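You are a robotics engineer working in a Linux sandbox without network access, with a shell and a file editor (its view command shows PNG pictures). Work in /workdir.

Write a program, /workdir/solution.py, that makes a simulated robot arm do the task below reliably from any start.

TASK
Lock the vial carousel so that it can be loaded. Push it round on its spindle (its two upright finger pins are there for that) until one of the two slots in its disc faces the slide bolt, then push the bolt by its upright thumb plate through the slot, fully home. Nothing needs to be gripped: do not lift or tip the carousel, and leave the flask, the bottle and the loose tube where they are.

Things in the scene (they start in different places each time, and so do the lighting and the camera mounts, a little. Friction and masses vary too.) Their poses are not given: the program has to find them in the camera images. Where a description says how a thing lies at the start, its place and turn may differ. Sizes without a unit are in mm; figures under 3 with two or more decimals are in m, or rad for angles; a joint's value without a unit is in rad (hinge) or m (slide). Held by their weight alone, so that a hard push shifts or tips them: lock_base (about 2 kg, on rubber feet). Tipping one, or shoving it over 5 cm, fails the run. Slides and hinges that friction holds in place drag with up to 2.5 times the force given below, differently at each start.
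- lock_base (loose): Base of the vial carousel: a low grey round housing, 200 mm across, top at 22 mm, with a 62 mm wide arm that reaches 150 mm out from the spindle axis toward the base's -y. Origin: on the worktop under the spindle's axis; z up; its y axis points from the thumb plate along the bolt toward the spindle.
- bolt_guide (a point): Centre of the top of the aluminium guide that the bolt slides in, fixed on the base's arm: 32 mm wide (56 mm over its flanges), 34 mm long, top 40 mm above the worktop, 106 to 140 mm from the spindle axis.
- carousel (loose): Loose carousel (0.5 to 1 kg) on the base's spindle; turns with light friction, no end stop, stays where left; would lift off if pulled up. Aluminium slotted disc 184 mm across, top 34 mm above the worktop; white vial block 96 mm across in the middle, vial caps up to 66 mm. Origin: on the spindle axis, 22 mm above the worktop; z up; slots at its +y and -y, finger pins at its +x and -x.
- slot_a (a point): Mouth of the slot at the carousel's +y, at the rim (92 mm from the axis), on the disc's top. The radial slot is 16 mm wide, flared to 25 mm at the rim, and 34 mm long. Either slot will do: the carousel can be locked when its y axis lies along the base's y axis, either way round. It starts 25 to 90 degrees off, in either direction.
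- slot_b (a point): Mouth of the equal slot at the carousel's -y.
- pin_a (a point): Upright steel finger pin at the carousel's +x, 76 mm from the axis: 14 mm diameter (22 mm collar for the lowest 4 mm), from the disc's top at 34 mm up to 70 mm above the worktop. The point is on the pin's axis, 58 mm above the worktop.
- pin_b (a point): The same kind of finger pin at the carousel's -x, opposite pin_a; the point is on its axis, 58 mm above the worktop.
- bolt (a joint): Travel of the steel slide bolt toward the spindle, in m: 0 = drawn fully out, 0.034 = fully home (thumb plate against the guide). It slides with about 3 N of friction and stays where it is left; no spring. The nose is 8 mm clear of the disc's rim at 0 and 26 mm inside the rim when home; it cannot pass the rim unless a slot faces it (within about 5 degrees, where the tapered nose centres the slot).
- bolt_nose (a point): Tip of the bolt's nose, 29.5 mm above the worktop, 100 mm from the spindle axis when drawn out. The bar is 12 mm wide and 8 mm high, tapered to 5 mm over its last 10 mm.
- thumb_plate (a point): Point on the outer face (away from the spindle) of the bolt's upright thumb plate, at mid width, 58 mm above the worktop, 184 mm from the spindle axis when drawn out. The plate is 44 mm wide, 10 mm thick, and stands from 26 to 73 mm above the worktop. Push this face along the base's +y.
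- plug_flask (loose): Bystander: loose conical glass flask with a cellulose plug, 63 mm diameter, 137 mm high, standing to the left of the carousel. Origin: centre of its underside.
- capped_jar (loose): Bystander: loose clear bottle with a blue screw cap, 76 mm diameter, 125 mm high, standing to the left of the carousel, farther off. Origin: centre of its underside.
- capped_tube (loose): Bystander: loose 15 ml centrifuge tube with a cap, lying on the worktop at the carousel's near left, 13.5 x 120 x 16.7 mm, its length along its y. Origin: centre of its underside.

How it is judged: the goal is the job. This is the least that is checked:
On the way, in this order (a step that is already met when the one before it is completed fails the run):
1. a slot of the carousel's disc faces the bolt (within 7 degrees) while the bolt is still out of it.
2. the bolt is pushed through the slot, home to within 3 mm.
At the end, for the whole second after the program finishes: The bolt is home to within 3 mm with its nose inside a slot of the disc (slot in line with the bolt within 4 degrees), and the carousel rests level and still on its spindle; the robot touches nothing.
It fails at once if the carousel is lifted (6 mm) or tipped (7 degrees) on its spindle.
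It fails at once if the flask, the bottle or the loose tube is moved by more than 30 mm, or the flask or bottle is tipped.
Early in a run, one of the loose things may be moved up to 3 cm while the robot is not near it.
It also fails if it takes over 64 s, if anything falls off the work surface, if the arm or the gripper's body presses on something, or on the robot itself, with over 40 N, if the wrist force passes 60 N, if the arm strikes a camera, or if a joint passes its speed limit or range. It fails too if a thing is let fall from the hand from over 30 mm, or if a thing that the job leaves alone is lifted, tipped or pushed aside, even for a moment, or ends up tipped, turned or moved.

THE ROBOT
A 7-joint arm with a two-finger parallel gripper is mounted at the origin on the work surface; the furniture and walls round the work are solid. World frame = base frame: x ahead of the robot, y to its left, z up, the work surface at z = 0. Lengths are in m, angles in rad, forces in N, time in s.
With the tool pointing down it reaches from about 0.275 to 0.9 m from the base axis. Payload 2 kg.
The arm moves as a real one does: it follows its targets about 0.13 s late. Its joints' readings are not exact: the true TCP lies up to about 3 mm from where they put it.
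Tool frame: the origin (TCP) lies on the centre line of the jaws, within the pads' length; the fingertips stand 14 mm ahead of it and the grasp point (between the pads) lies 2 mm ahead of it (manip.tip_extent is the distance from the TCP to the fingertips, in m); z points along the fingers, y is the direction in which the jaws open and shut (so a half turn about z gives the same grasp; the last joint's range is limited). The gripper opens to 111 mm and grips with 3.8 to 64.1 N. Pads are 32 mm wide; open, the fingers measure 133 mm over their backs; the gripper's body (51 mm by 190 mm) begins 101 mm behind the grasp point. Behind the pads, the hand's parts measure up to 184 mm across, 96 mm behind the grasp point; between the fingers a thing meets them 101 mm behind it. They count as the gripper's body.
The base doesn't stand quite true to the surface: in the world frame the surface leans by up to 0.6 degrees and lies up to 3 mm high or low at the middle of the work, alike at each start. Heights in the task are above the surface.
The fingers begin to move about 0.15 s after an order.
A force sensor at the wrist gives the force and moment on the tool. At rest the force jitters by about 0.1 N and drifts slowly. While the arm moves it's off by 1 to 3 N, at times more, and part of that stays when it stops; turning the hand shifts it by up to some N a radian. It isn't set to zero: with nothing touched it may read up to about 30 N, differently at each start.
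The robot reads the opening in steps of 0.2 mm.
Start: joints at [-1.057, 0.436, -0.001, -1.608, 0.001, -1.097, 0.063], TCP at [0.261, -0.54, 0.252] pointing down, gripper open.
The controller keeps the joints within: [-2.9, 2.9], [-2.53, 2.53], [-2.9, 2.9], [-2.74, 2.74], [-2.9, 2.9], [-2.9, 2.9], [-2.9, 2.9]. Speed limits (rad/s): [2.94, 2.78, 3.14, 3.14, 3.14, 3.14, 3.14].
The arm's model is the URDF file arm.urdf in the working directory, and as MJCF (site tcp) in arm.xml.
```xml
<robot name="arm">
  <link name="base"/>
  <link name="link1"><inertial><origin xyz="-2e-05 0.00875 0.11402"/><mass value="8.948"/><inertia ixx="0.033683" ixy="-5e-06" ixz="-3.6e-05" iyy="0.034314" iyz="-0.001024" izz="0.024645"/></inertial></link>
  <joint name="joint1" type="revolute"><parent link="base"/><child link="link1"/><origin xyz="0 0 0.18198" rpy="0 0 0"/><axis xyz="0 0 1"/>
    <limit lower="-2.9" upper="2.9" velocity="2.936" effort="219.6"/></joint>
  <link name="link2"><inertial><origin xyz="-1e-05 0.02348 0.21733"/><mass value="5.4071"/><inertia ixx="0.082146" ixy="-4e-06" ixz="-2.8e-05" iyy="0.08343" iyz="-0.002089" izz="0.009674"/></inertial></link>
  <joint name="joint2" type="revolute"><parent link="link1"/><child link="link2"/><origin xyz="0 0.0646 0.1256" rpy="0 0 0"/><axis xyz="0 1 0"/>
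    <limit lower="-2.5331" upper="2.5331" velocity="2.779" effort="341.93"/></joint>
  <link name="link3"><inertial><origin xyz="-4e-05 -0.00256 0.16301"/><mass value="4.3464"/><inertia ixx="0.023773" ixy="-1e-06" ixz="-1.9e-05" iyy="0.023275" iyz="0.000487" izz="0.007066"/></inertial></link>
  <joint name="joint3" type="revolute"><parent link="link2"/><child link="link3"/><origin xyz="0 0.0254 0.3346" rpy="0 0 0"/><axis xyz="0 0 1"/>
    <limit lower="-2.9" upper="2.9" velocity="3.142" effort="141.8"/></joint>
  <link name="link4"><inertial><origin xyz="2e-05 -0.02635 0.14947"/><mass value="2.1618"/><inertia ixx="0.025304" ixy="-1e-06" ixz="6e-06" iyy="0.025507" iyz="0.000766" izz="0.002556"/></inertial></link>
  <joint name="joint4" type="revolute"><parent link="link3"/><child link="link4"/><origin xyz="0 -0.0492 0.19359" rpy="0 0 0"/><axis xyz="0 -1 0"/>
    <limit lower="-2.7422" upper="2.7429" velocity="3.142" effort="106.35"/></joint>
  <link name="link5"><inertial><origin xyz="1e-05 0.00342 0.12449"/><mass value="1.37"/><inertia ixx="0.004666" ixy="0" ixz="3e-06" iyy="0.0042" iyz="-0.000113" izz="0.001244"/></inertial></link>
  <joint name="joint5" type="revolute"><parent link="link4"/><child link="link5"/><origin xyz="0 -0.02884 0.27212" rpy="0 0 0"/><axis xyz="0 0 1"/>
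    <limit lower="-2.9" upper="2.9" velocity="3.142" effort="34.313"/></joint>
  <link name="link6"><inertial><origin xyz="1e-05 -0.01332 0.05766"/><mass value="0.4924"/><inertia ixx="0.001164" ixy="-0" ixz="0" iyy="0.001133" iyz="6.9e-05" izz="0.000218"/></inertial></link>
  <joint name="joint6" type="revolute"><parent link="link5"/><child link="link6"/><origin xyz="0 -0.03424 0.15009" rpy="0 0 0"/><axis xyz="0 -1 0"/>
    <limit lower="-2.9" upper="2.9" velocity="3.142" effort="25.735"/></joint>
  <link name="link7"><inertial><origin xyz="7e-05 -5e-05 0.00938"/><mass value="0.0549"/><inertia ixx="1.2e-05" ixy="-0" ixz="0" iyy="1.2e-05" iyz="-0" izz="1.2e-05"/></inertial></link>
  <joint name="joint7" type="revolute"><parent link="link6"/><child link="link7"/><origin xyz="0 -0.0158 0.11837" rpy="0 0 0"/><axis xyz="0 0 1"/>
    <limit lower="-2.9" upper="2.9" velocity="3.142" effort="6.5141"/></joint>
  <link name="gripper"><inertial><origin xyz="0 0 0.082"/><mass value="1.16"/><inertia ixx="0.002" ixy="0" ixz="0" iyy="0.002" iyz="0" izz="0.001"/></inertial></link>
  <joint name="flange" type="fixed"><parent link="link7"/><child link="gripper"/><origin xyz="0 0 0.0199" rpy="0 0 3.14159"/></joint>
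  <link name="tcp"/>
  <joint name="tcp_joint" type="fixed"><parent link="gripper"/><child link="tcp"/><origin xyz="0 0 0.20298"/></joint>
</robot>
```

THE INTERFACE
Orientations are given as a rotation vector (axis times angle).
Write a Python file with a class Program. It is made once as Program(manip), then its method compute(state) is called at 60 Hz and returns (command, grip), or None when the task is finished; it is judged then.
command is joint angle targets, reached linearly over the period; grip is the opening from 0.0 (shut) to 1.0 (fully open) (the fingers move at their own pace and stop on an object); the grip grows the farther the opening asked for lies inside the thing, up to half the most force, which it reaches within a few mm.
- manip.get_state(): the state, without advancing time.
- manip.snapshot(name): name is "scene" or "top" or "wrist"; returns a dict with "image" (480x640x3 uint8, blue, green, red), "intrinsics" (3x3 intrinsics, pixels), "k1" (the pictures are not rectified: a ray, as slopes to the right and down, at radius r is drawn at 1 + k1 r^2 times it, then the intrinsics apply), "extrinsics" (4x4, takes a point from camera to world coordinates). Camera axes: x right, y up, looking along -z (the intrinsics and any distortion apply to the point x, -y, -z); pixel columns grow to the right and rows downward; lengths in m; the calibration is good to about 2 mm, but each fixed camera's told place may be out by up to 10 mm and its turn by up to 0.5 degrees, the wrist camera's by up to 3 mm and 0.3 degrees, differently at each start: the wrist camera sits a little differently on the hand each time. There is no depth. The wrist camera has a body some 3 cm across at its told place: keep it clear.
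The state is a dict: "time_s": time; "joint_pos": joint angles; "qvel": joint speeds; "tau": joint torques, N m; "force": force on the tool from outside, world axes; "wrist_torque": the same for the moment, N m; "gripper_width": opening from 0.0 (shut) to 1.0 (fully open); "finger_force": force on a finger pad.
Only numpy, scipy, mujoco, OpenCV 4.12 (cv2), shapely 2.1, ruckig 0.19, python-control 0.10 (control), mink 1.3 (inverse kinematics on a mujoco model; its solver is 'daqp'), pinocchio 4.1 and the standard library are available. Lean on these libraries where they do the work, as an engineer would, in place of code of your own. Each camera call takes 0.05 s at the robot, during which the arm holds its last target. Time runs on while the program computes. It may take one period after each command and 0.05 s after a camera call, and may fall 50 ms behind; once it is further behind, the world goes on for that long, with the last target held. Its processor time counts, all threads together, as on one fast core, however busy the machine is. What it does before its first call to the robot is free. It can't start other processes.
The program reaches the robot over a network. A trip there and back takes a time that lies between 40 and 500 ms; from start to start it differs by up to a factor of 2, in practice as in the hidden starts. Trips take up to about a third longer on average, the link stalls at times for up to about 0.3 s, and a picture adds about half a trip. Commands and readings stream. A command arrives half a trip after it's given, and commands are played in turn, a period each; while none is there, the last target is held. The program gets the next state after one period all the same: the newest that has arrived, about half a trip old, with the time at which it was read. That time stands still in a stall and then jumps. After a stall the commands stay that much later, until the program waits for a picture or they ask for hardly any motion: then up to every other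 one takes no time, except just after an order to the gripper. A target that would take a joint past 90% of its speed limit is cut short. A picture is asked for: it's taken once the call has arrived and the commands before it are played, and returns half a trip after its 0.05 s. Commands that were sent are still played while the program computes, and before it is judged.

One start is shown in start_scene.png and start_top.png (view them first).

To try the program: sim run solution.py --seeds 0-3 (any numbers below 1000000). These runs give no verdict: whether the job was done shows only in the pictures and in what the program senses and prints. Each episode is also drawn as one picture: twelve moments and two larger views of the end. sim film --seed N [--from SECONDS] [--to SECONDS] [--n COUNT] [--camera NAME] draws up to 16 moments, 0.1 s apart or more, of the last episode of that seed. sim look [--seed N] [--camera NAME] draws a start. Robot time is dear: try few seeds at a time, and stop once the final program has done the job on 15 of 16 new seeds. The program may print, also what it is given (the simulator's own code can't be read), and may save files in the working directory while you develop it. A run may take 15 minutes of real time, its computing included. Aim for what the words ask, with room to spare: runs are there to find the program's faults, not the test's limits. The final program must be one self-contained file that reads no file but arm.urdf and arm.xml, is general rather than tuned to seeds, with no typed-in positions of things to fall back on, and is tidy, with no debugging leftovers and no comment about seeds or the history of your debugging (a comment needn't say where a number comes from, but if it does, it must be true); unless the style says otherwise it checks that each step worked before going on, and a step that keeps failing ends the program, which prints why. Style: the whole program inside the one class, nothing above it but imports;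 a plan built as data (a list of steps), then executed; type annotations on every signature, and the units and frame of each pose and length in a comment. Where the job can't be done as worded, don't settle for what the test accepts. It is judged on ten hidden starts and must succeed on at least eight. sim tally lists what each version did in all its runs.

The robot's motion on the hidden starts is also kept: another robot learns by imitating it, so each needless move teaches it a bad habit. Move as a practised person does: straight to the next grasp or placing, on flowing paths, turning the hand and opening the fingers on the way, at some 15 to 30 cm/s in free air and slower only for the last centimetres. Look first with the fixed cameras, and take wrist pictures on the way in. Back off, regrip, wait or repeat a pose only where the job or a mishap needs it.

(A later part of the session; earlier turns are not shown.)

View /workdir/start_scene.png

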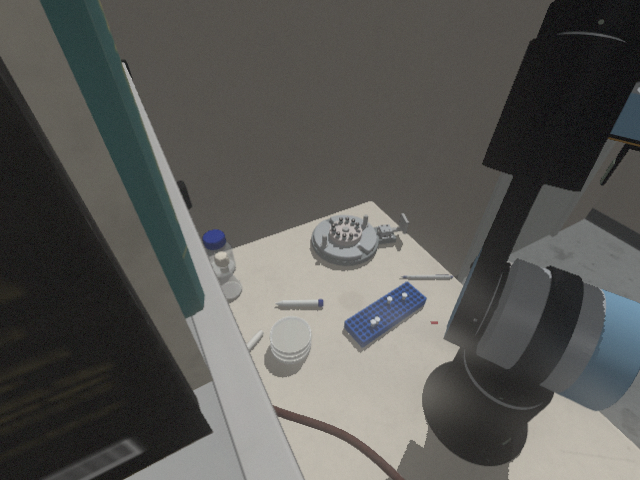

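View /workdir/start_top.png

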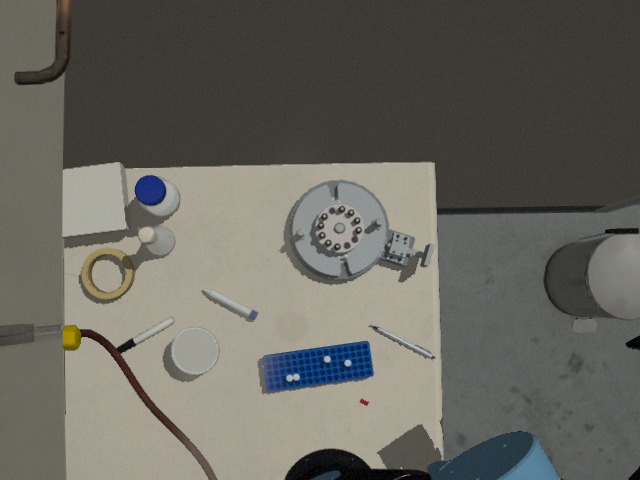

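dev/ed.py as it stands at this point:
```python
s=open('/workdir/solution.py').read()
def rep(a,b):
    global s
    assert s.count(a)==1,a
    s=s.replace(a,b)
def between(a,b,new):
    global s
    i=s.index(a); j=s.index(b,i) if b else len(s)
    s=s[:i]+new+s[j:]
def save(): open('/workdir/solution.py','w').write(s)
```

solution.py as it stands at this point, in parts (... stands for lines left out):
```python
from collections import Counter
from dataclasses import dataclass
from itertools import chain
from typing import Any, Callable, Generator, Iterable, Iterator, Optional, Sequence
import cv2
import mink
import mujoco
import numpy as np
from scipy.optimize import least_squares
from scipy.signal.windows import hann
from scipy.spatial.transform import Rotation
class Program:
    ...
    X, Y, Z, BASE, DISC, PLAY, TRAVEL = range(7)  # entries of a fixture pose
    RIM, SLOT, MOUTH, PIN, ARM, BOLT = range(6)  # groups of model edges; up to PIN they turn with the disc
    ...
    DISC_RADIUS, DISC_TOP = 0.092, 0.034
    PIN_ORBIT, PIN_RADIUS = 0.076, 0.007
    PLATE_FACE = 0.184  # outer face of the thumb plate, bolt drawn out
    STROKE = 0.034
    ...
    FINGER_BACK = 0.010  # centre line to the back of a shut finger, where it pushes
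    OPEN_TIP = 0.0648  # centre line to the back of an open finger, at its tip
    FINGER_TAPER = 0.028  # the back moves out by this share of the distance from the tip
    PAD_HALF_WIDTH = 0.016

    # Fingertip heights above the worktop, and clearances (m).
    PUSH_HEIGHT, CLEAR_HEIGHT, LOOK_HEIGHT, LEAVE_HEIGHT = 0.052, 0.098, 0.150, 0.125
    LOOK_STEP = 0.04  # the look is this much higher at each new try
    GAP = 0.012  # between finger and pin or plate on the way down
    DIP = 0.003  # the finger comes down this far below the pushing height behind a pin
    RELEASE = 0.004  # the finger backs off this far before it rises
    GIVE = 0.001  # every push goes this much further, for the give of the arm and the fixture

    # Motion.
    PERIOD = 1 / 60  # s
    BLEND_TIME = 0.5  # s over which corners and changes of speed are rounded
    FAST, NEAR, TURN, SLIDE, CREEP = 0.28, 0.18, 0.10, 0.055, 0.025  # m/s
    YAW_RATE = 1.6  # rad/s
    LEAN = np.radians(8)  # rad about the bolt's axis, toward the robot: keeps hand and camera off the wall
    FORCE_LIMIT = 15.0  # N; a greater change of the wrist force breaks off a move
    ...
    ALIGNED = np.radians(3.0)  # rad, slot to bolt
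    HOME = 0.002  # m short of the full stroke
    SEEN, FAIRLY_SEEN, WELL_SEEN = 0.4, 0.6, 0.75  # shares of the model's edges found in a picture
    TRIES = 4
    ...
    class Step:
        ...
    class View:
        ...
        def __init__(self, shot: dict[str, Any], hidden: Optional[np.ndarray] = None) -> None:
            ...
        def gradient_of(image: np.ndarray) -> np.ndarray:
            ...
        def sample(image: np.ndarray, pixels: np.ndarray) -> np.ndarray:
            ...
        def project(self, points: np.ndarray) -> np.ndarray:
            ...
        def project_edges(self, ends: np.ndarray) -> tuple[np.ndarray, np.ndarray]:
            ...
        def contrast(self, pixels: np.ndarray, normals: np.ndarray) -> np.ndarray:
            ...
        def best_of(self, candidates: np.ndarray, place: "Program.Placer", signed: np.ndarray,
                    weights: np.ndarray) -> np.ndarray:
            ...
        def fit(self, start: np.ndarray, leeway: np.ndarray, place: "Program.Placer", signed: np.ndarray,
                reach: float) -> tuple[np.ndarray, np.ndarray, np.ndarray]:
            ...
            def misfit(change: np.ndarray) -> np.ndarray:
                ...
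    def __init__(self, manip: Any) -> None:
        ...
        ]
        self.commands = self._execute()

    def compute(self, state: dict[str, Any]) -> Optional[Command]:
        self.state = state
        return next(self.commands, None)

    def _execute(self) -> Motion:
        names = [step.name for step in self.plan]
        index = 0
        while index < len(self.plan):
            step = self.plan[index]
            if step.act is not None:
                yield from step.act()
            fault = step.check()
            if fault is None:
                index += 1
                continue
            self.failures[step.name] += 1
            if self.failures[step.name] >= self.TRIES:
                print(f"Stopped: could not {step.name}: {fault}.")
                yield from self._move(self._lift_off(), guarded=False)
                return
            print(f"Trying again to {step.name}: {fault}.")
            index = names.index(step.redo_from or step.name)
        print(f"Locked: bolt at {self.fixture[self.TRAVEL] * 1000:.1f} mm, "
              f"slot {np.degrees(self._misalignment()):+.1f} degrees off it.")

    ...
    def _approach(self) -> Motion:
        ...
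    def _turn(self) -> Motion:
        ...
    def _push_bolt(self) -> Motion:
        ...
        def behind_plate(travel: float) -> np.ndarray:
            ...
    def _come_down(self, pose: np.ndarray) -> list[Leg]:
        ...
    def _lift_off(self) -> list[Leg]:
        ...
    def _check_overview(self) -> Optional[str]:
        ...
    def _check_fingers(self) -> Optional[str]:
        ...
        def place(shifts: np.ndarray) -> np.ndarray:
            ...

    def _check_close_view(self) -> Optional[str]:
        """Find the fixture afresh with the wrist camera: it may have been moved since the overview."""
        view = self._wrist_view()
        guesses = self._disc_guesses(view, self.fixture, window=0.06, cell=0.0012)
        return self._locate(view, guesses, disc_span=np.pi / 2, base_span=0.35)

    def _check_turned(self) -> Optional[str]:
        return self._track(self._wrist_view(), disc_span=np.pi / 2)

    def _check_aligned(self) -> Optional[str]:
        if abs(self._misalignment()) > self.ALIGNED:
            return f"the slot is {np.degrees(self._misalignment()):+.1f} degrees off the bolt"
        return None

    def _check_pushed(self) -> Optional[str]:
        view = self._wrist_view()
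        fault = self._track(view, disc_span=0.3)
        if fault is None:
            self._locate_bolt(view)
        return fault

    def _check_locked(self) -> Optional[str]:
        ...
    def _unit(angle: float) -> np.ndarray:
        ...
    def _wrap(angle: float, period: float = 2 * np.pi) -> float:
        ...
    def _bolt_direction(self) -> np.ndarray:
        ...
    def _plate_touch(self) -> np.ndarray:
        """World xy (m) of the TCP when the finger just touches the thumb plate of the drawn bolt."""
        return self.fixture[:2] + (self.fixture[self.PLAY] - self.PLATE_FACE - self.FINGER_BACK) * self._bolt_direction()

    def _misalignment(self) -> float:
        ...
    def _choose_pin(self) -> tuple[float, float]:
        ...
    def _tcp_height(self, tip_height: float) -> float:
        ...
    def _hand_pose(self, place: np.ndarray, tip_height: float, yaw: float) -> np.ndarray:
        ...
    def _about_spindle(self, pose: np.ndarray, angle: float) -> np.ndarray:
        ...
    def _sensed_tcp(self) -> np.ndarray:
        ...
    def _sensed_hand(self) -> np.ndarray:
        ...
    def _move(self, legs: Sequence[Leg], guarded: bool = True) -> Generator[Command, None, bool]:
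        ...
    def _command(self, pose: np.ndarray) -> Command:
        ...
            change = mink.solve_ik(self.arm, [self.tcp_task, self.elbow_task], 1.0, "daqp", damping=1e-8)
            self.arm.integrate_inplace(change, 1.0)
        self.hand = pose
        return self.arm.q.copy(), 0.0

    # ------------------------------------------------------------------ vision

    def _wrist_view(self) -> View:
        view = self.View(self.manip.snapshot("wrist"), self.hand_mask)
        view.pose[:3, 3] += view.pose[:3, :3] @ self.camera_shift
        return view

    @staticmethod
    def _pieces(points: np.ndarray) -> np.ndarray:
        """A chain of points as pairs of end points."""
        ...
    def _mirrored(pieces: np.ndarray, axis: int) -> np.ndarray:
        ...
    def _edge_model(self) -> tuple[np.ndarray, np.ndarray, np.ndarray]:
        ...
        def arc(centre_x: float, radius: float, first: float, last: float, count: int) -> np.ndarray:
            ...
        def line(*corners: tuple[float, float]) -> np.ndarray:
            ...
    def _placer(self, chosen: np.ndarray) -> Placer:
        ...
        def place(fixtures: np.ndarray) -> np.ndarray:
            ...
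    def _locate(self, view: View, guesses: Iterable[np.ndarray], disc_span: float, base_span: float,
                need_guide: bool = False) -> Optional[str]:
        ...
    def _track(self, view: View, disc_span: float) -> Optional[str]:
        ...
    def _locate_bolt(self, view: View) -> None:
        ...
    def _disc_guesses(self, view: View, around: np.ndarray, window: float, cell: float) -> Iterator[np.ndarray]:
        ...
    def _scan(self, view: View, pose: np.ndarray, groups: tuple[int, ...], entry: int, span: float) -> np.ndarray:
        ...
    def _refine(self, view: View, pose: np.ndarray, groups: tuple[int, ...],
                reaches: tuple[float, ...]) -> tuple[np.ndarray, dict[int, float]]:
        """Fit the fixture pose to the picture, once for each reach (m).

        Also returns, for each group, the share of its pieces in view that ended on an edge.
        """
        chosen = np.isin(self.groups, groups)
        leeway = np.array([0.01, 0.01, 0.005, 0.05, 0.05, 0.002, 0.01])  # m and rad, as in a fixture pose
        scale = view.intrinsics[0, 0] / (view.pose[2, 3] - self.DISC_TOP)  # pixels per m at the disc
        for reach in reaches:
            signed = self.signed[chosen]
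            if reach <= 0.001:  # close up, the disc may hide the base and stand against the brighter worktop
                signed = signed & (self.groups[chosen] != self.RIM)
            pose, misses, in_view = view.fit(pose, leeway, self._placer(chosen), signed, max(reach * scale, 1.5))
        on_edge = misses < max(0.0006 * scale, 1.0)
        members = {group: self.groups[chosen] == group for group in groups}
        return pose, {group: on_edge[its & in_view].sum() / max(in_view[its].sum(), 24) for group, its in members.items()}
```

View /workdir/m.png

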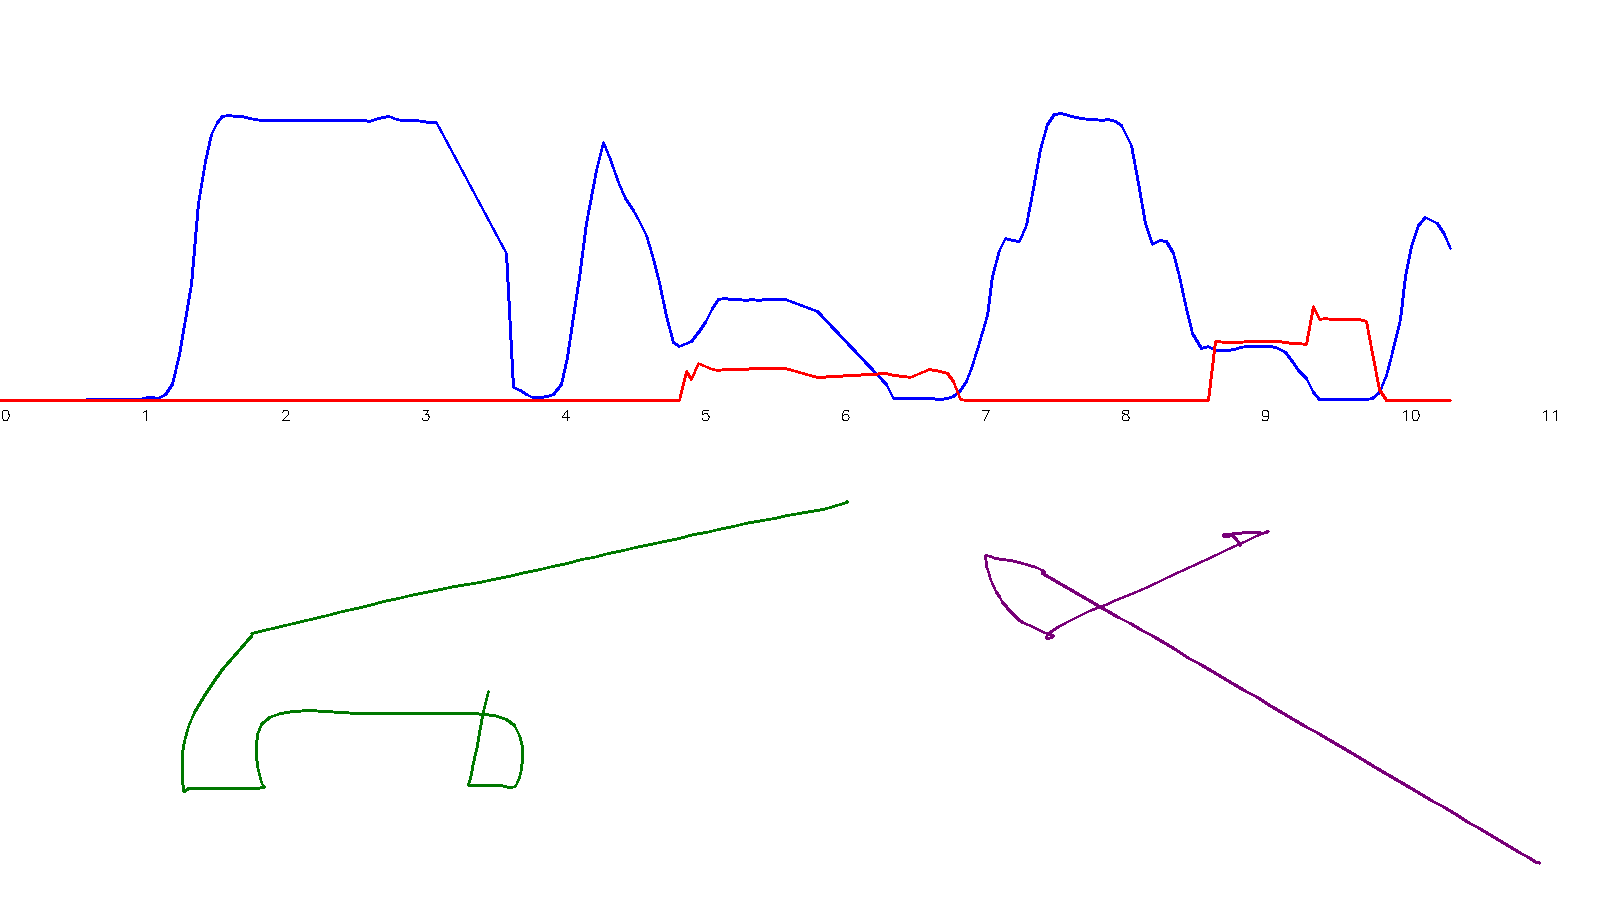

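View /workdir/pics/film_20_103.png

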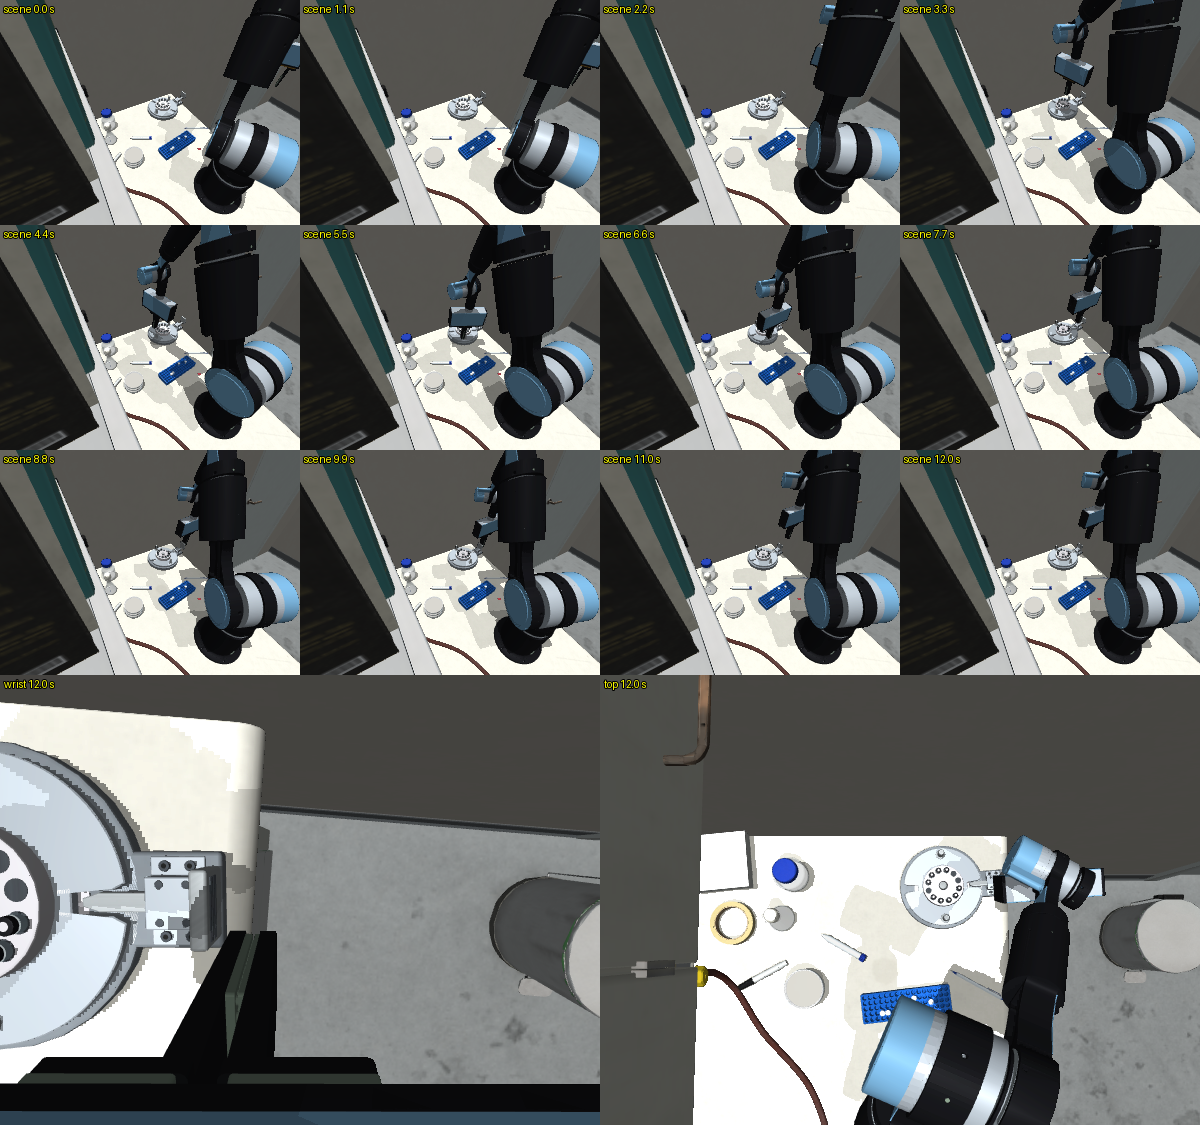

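```bash
cd /workdir; cat > dev/edit9.py <<'E'
from ed import *
rep("# every push goes this much further,","# a push is sent this much further,")
rep("        return self.fixture[:2] + (self.fixture[self.PLAY] - self.PLATE_FACE - self.FINGER_BACK) * self._bolt_direction()\n","        along = self.fixture[self.PLAY] - self.PLATE_FACE - self.FINGER_BACK\n        return self.fixture[:2] + along * self._bolt_direction()\n")
rep('''        members = {group: self.groups[chosen] == group for group in groups}
        return pose, {group: on_edge[its & in_view].sum() / max(in_view[its].sum(), 24) for group, its in members.items()}
''','''        shown = {group: in_view & (self.groups[chosen] == group) for group in groups}
        return pose, {group: on_edge[its].sum() / max(its.sum(), self.FEWEST_PIECES) for group, its in shown.items()}
''')
rep("    TRIES = 4\n","    FEWEST_PIECES = 24  # a group with fewer edge pieces in view is still judged out of this many\n    TRIES = 4\n")
rep("        on_edge = misses < max(0.0006 * scale, 1.0)\n","        on_edge = misses < max(0.0006 * scale, 1.0)  # within 0.6 mm or a pixel\n")
rep("    def _execute(self) -> Motion:\n",'    def _execute(self) -> Motion:\n        """Act out and check the plan\'s steps in turn, going back after a fault."""\n')
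rep("    def _wrist_view(self) -> View:\n",'    def _wrist_view(self) -> View:\n        """A new wrist picture, with the camera\'s place corrected and the hand masked out."""\n')
rep("    def _check_turned(self) -> Optional[str]:\n",'    def _check_turned(self) -> Optional[str]:\n        """See where the turn left the carousel."""\n')
rep("    def _check_pushed(self) -> Optional[str]:\n",'    def _check_pushed(self) -> Optional[str]:\n        """See where the push left the fixture and the bolt."""\n')
rep("    def _check_aligned(self) -> Optional[str]:\n",'    def _check_aligned(self) -> Optional[str]:\n        """A slot must face the bolt."""\n')
save()
E
python dev/edit9.py; awk 'length>120' solution.py; cp dev/logged.py dev/faulty.py; cat >> dev/faulty.py <<'E'
    nt=0; npush=0
    def _turn(s):
        s.nt+=1
        sense=np.sign(s._choose_pin()[1])
        if s.nt<=2:
            e=sense*np.radians(-8 if s.nt==1 else 7); s.fixture[3]+=e
            yield from super()._turn(); s.fixture[3]-=e
        else: yield from super()._turn()
    def _push_bolt(s):
        s.npush+=1; s.press=-.007 if s.npush==1 else max(s.press,.001)
        yield from super()._push_bolt()
E
sim run dev/faulty.py --seeds 12
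```

```text
seed 12: ran (17.94 s, 0.07 s of it while the program computed)
  peaks (forces smoothed over 0.04 s; joint_speed as a share of its limit): {'wrist_N': 13.6, 'joint_speed': 0.53}
  printed:
    t=0.00 [491.2  48.8 -17.9] base -15.75 mis 40.72 play -2.1 tr 0.0 {0: 1.0, 1: 0.98, 4: 0.83} None
    t=2.96 [491.9  44.2  -4.5] base -14.57 mis 40.05 play -1.3 tr 0.0 {0: 0.99, 1: 0.86, 4: 0.92} None
    t=4.95 [491.7  44.9  -4.2] base -14.30 mis 7.92 play -2.5 tr 0.0 {0: 0.94, 1: 0.87, 4: 0.99} None
    Trying again to line a slot up: the slot is +7.9 degrees off the bolt.
    t=5.88 [492.9  44.6  -4.3] base -14.85 mis -6.99 play -2.6 tr 0.0 {0: 0.85, 1: 0.95, 4: 0.97} None
    Trying again to line a slot up: the slot is -7.0 degrees off the bolt.
    t=7.85 [490.8  42.4  -4. ] base -14.20 mis -3.05 play 0.4 tr 0.0 {0: 0.95, 1: 0.77, 4: 0.91} None
    Trying again to line a slot up: the slot is -3.0 degrees off the bolt.
    t=8.68 [491.1  42.4  -4.3] base -14.37 mis -0.15 play 0.2 tr 0.0 {0: 0.95, 1: 0.86, 4: 0.98} None
    t=13.01 [491.1  41.8  -3.4] base -14.38 mis 0.07 play 0.9 tr 0.0 {0: 1.0, 1: 0.86, 4: 0.66} None
    Trying again to get the bolt home: the bolt is 3.9 mm short of home.
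    t=13.01 [491.1  42.5  -5.7] base -14.52 mis 0.25 play 1.1 tr 30.1 {0: 1.0, 1: 0.71, 4: 0.74} None
    t=16.35 [491.1  43.   -4. ] base -14.48 mis 0.10 play 1.0 tr 30.1 {0: 1.0, 1: 0.86, 4: 0.7} None
    Locked: bolt at 34.2 mm, slot +0.1 degrees off it.
    log 18 shift [ 0.88  1.15 -2.08]
seed 12 drawn, picture: /workdir/pics/film_21_12.png
1 run
```

```bash
cd /workdir; sim run solution.py --seeds 5000-5007
```

```text
seed 5000: ran (11.18 s, 0.12 s of it while the program computed)
  peaks (forces smoothed over 0.04 s; joint_speed as a share of its limit): {'wrist_N': 11.79, 'joint_speed': 0.52}
  printed:
    Locked: bolt at 34.3 mm, slot +0.2 degrees off it.
seed 5001: ran (11.17 s, 0.12 s of it while the program computed)
  peaks (forces smoothed over 0.04 s; joint_speed as a share of its limit): {'wrist_N': 8.4, 'joint_speed': 0.51}
  printed:
    Locked: bolt at 35.0 mm, slot -1.1 degrees off it.
seed 5002: ran (11.75 s, 0.12 s of it while the program computed)
  peaks (forces smoothed over 0.04 s; joint_speed as a share of its limit): {'wrist_N': 10.88, 'joint_speed': 0.54}
  printed:
    Locked: bolt at 34.4 mm, slot -0.3 degrees off it.
seed 5003: ran (11.69 s, 0.1 s of it while the program computed)
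  peaks (forces smoothed over 0.04 s; joint_speed as a share of its limit): {'wrist_N': 10.41, 'joint_speed': 0.43}
  printed:
    Locked: bolt at 34.2 mm, slot -0.6 degrees off it.
seed 5004: ran (12.14 s, 0.08 s of it while the program computed)
  peaks (forces smoothed over 0.04 s; joint_speed as a share of its limit): {'wrist_N': 10.95, 'joint_speed': 0.51}
  printed:
    Locked: bolt at 33.1 mm, slot -0.8 degrees off it.
seed 5005: ran (10.71 s, 0.08 s of it while the program computed)
  peaks (forces smoothed over 0.04 s; joint_speed as a share of its limit): {'wrist_N': 11.03, 'joint_speed': 0.52}
  printed:
    Locked: bolt at 33.0 mm, slot -0.3 degrees off it.
seed 5006: ran (11.57 s, 0.1 s of it while the program computed)
  peaks (forces smoothed over 0.04 s; joint_speed as a share of its limit): {'wrist_N': 9.02, 'joint_speed': 0.5}
  printed:
    Locked: bolt at 34.4 mm, slot -0.1 degrees off it.
seed 5007: ran (11.01 s, 0.1 s of it while the program computed)
  peaks (forces smoothed over 0.04 s; joint_speed as a share of its limit): {'wrist_N': 11.65, 'joint_speed': 0.49}
  printed:
    Locked: bolt at 33.8 mm, slot -0.2 degrees off it.
seed 5000 drawn, picture: /workdir/pics/film_29_5000.png
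seed 5001 drawn, picture: /workdir/pics/film_29_5001.png
seed 5002 drawn, picture: /workdir/pics/film_29_5002.png
seed 5003 drawn, picture: /workdir/pics/film_29_5003.png
seed 5004 drawn, picture: /workdir/pics/film_29_5004.png
seed 5005 drawn, picture: /workdir/pics/film_29_5005.png
seed 5006 drawn, picture: /workdir/pics/film_29_5006.png
seed 5007 drawn, picture: /workdir/pics/film_29_5007.png
8 run
```

```bash
cd /workdir; sim run solution.py --seeds 5008-5015 | grep -v drawn; python - <<'E'
import cv2,glob,numpy as np
fs=[sorted(glob.glob(f'pics/film_*_{s}.png'))[-1] for s in range(5000,5016)]
I=[cv2.imread(f) for f in fs]
W=[cv2.resize(i[675+100:675+350,0:330],None,fx=1.5,fy=1.5) for i in I]
cv2.imwrite('m.png',np.vstack([np.hstack(W[i:i+4]) for i in range(0,16,4)]))
S=[cv2.resize(np.hstack([i[70:200,70:220],i[450+70:450+200,970:1120]]),None,fx=1.9,fy=1.9,interpolation=cv2.INTER_CUBIC) for i in I]
cv2.imwrite('m2.png',np.vstack([np.hstack(S[i:i+4]) for i in range(0,16,4)]))
E
sim tally
```

View /workdir/m.png

View /workdir/m2.png

```text
seed 5008: ran (11.7 s, 0.11 s of it while the program computed)
  peaks (forces smoothed over 0.04 s; joint_speed as a share of its limit): {'wrist_N': 10.16, 'joint_speed': 0.52}
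  printed:
    Locked: bolt at 34.5 mm, slot -0.7 degrees off it.
seed 5009: ran (11.77 s, 0.17 s of it while the program computed)
  peaks (forces smoothed over 0.04 s; joint_speed as a share of its limit): {'wrist_N': 13.34, 'joint_speed': 0.44}
  printed:
    Locked: bolt at 34.3 mm, slot -0.2 degrees off it.
seed 5010: ran (11.47 s, 0.11 s of it while the program computed)
  peaks (forces smoothed over 0.04 s; joint_speed as a share of its limit): {'wrist_N': 10.79, 'joint_speed': 0.52}
  printed:
    Locked: bolt at 34.2 mm, slot -0.7 degrees off it.
seed 5011: ran (12.16 s, 0.12 s of it while the program computed)
  peaks (forces smoothed over 0.04 s; joint_speed as a share of its limit): {'wrist_N': 10.7, 'joint_speed': 0.42}
  printed:
    Locked: bolt at 34.4 mm, slot -0.2 degrees off it.
seed 5012: ran (11.55 s, 0.12 s of it while the program computed)
  peaks (forces smoothed over 0.04 s; joint_speed as a share of its limit): {'wrist_N': 9.91, 'joint_speed': 0.53}
  printed:
    Locked: bolt at 34.3 mm, slot -0.2 degrees off it.
seed 5013: ran (10.77 s, 0.11 s of it while the program computed)
  peaks (forces smoothed over 0.04 s; joint_speed as a share of its limit): {'wrist_N': 11.75, 'joint_speed': 0.53}
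  printed:
    Locked: bolt at 34.3 mm, slot +0.1 degrees off it.
seed 5014: ran (10.97 s, 0.11 s of it while the program computed)
  peaks (forces smoothed over 0.04 s; joint_speed as a share of its limit): {'wrist_N': 8.06, 'joint_speed': 0.49}
  printed:
    Locked: bolt at 34.6 mm, slot -0.9 degrees off it.
seed 5015: ran (11.64 s, 0.11 s of it while the program computed)
  peaks (forces smoothed over 0.04 s; joint_speed as a share of its limit): {'wrist_N': 10.89, 'joint_speed': 0.51}
  printed:
    Locked: bolt at 34.1 mm, slot -0.8 degrees off it.
8 run
version 1, dev/probe0.py: 1 runs, on seeds 0; peak wrist force 0 N, highest fall 0 mm, largest shift of a thing to be left alone 0 mm
version 2, dev/probe1.py: 1 runs, on seeds 0; peak wrist force 1 N, highest fall 0 mm, largest shift of a thing to be left alone 0 mm
version 3, dev/logged.py: 2 runs, on seeds 0-1; peak wrist force 13 N, highest fall 0 mm, largest shift of a thing to be left alone 0 mm
version 4, dev/logged.py: 16 runs, on seeds 2-11,102-105; peak wrist force 19 N, highest fall 0 mm, largest shift of a thing to be left alone 0 mm
version 5, dev/faulty.py: 1 runs, on seeds 12; peak wrist force 14 N, highest fall 0 mm, largest shift of a thing to be left alone 0 mm
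version 6, solution.py as it stands: 16 runs, on seeds 5000-5015; peak wrist force 13 N, highest fall 0 mm, largest shift of a thing to be left alone 0 mm
```

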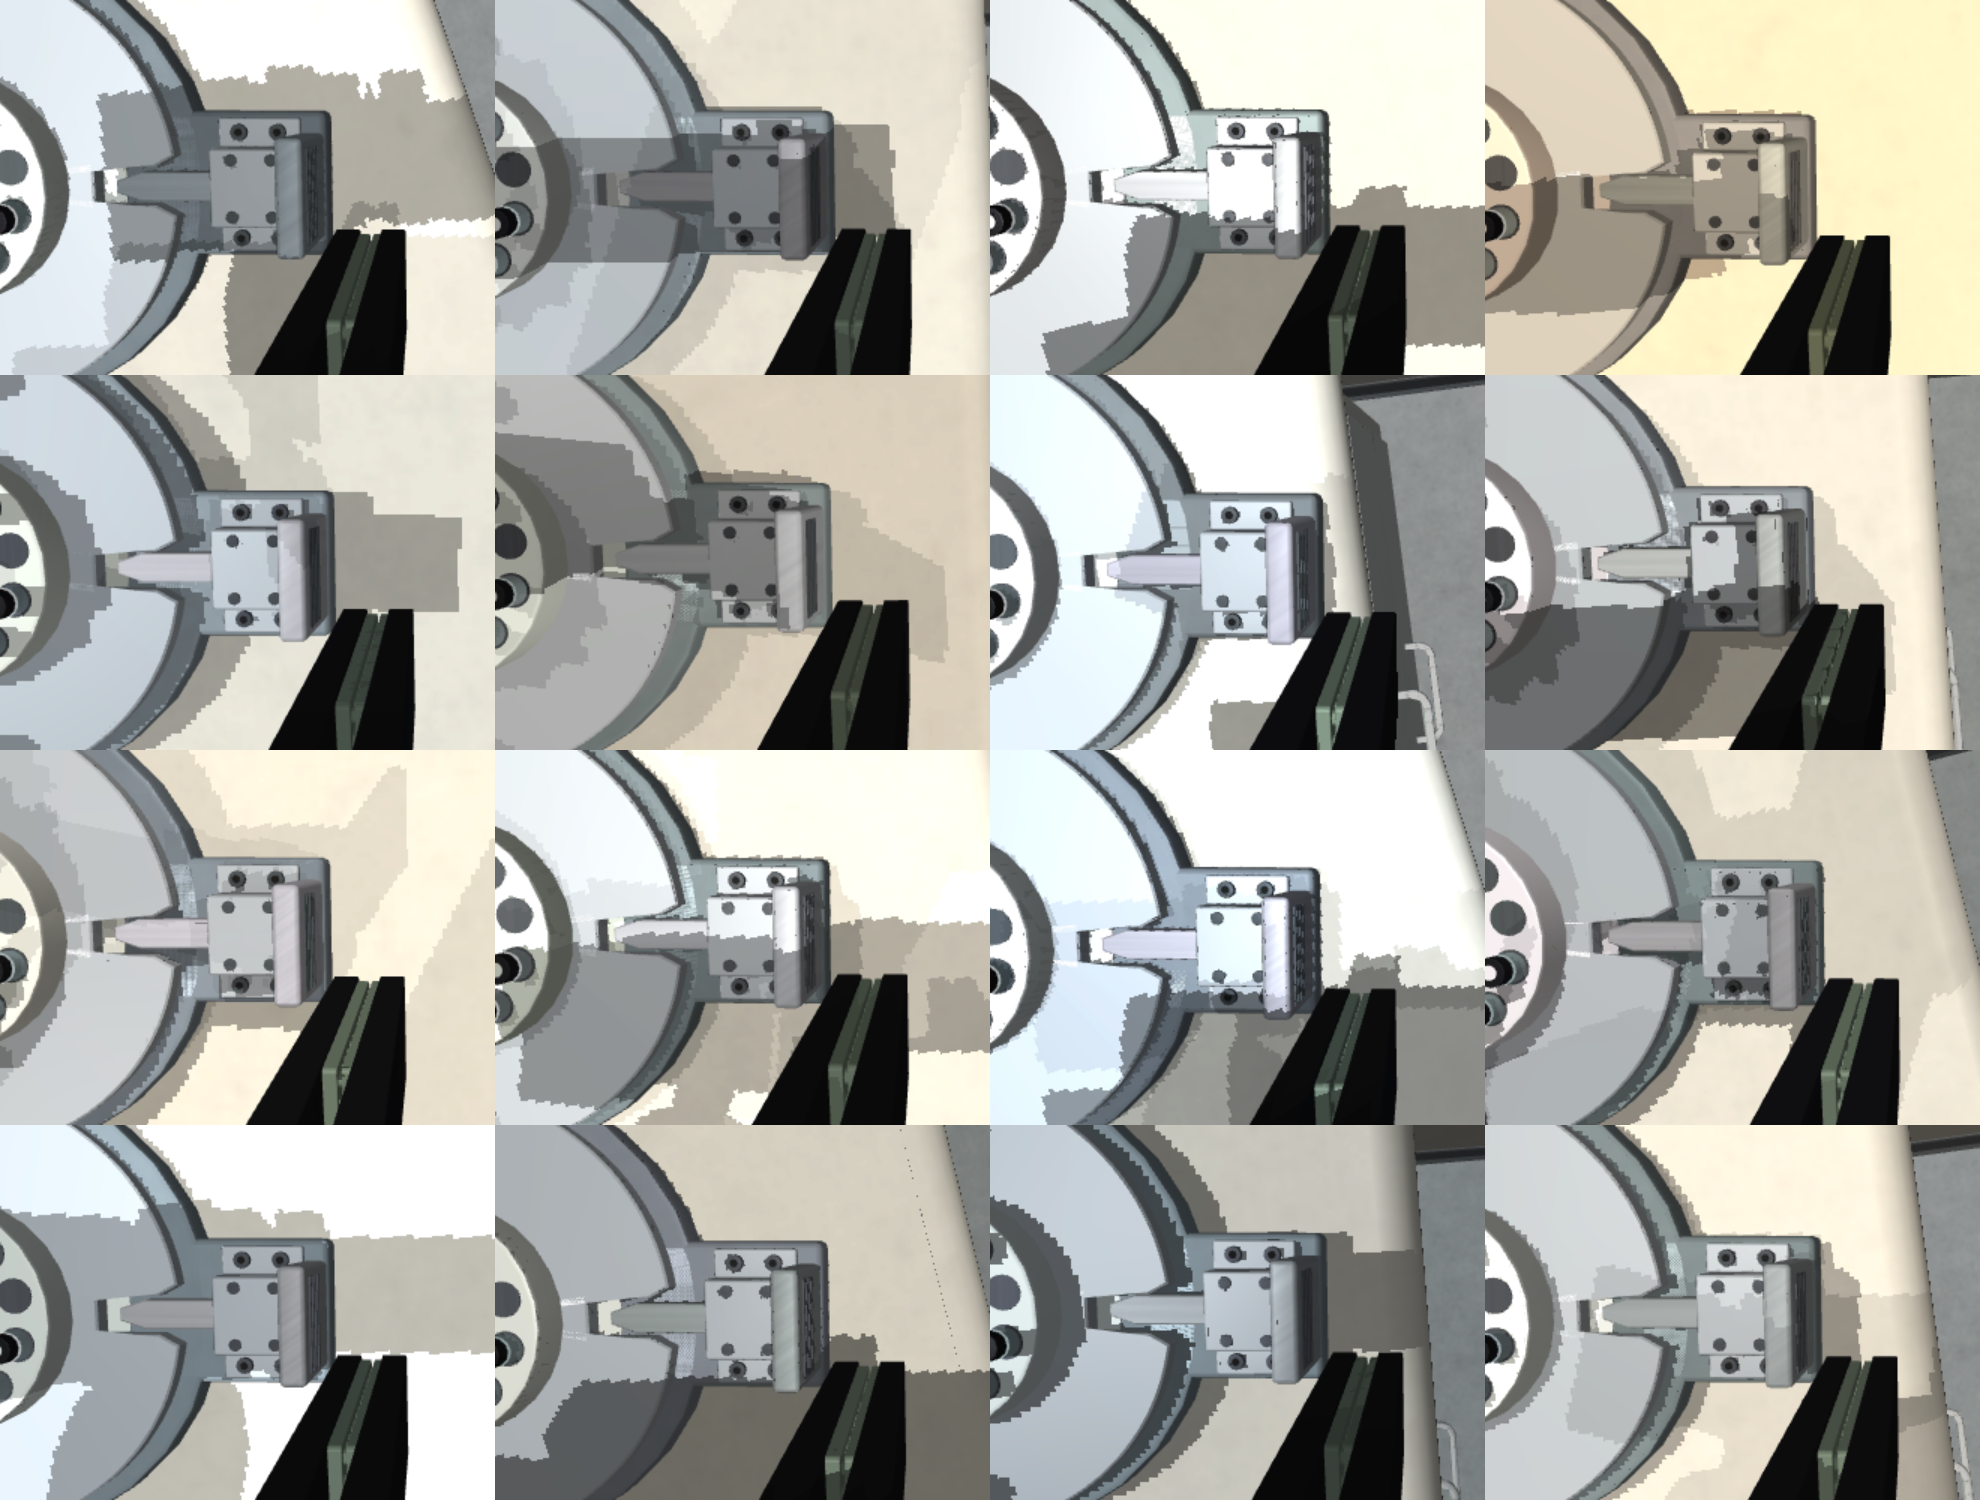

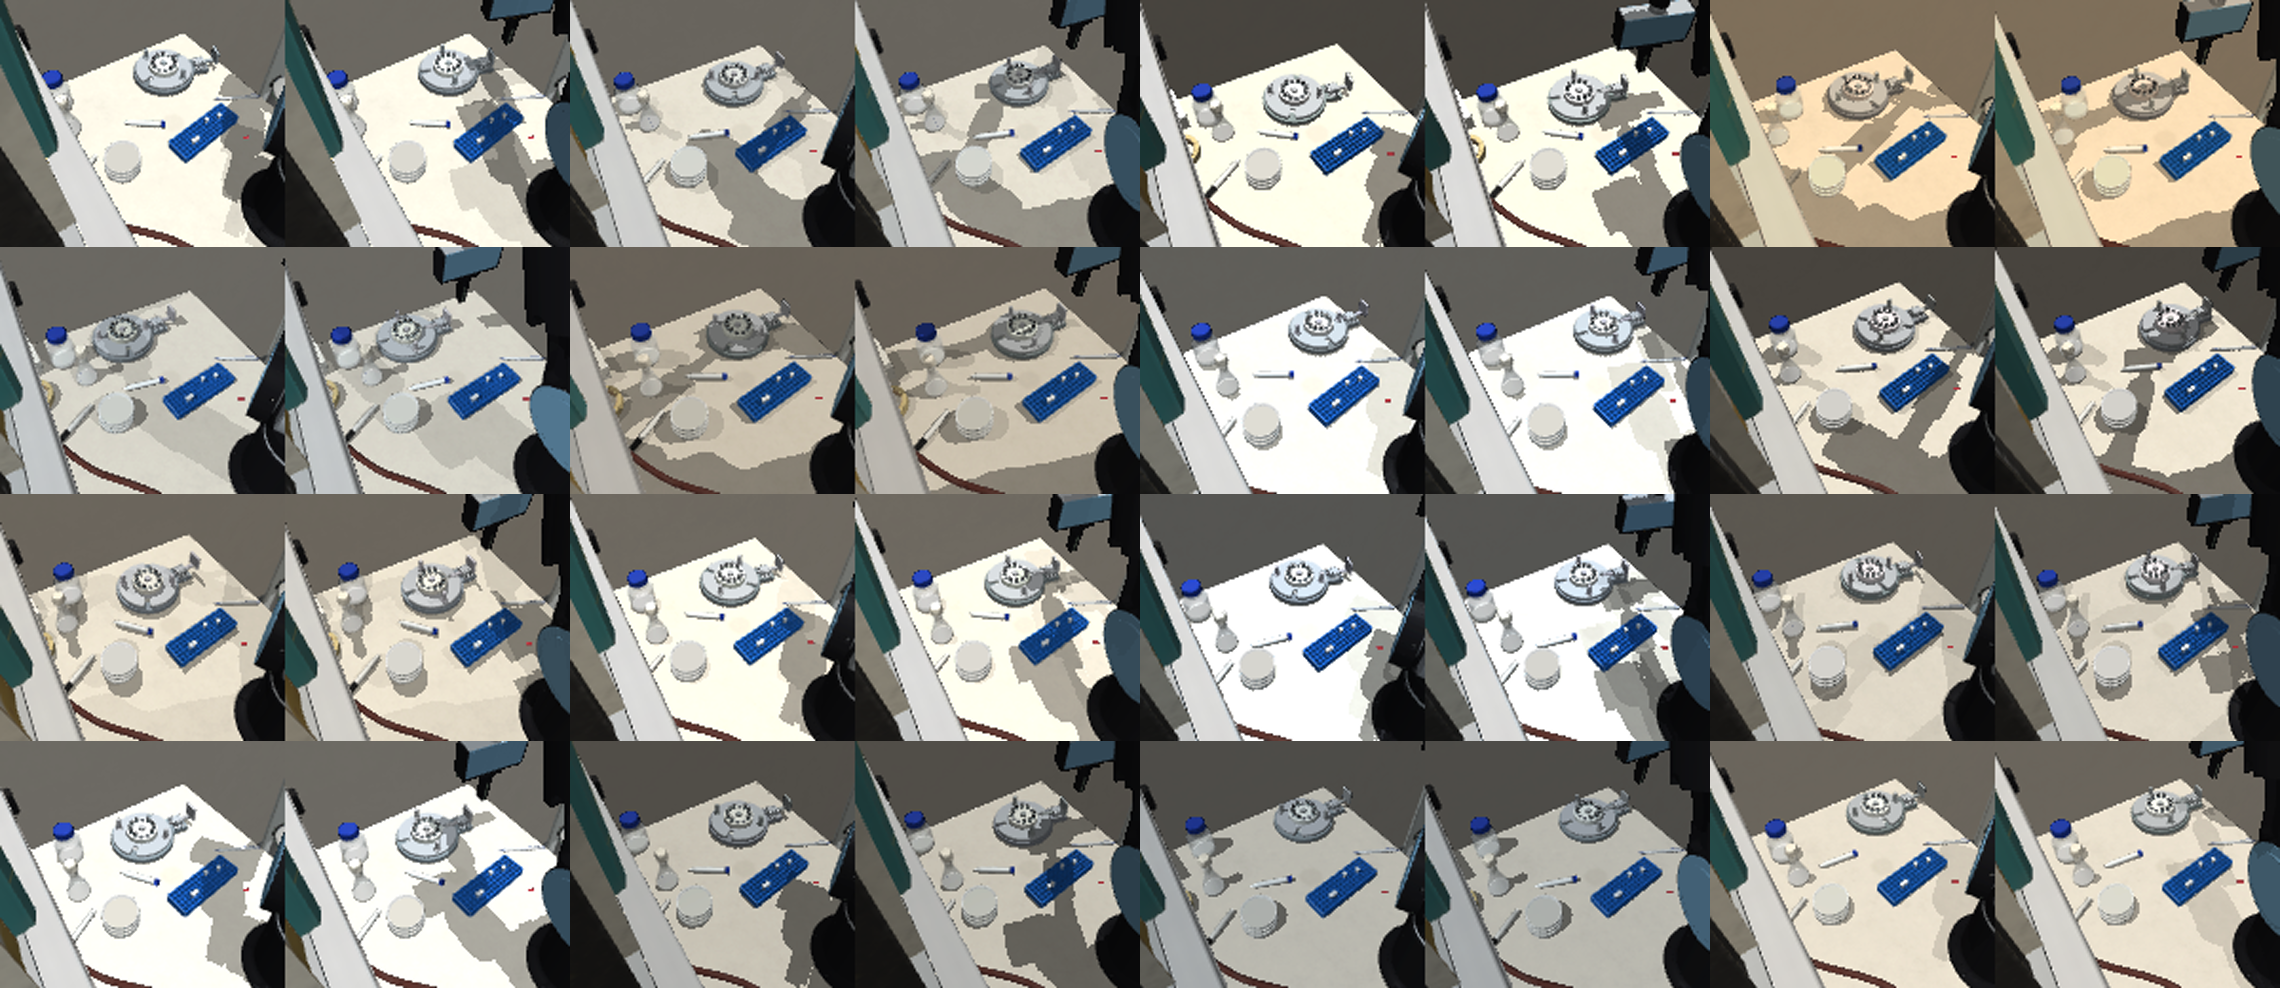

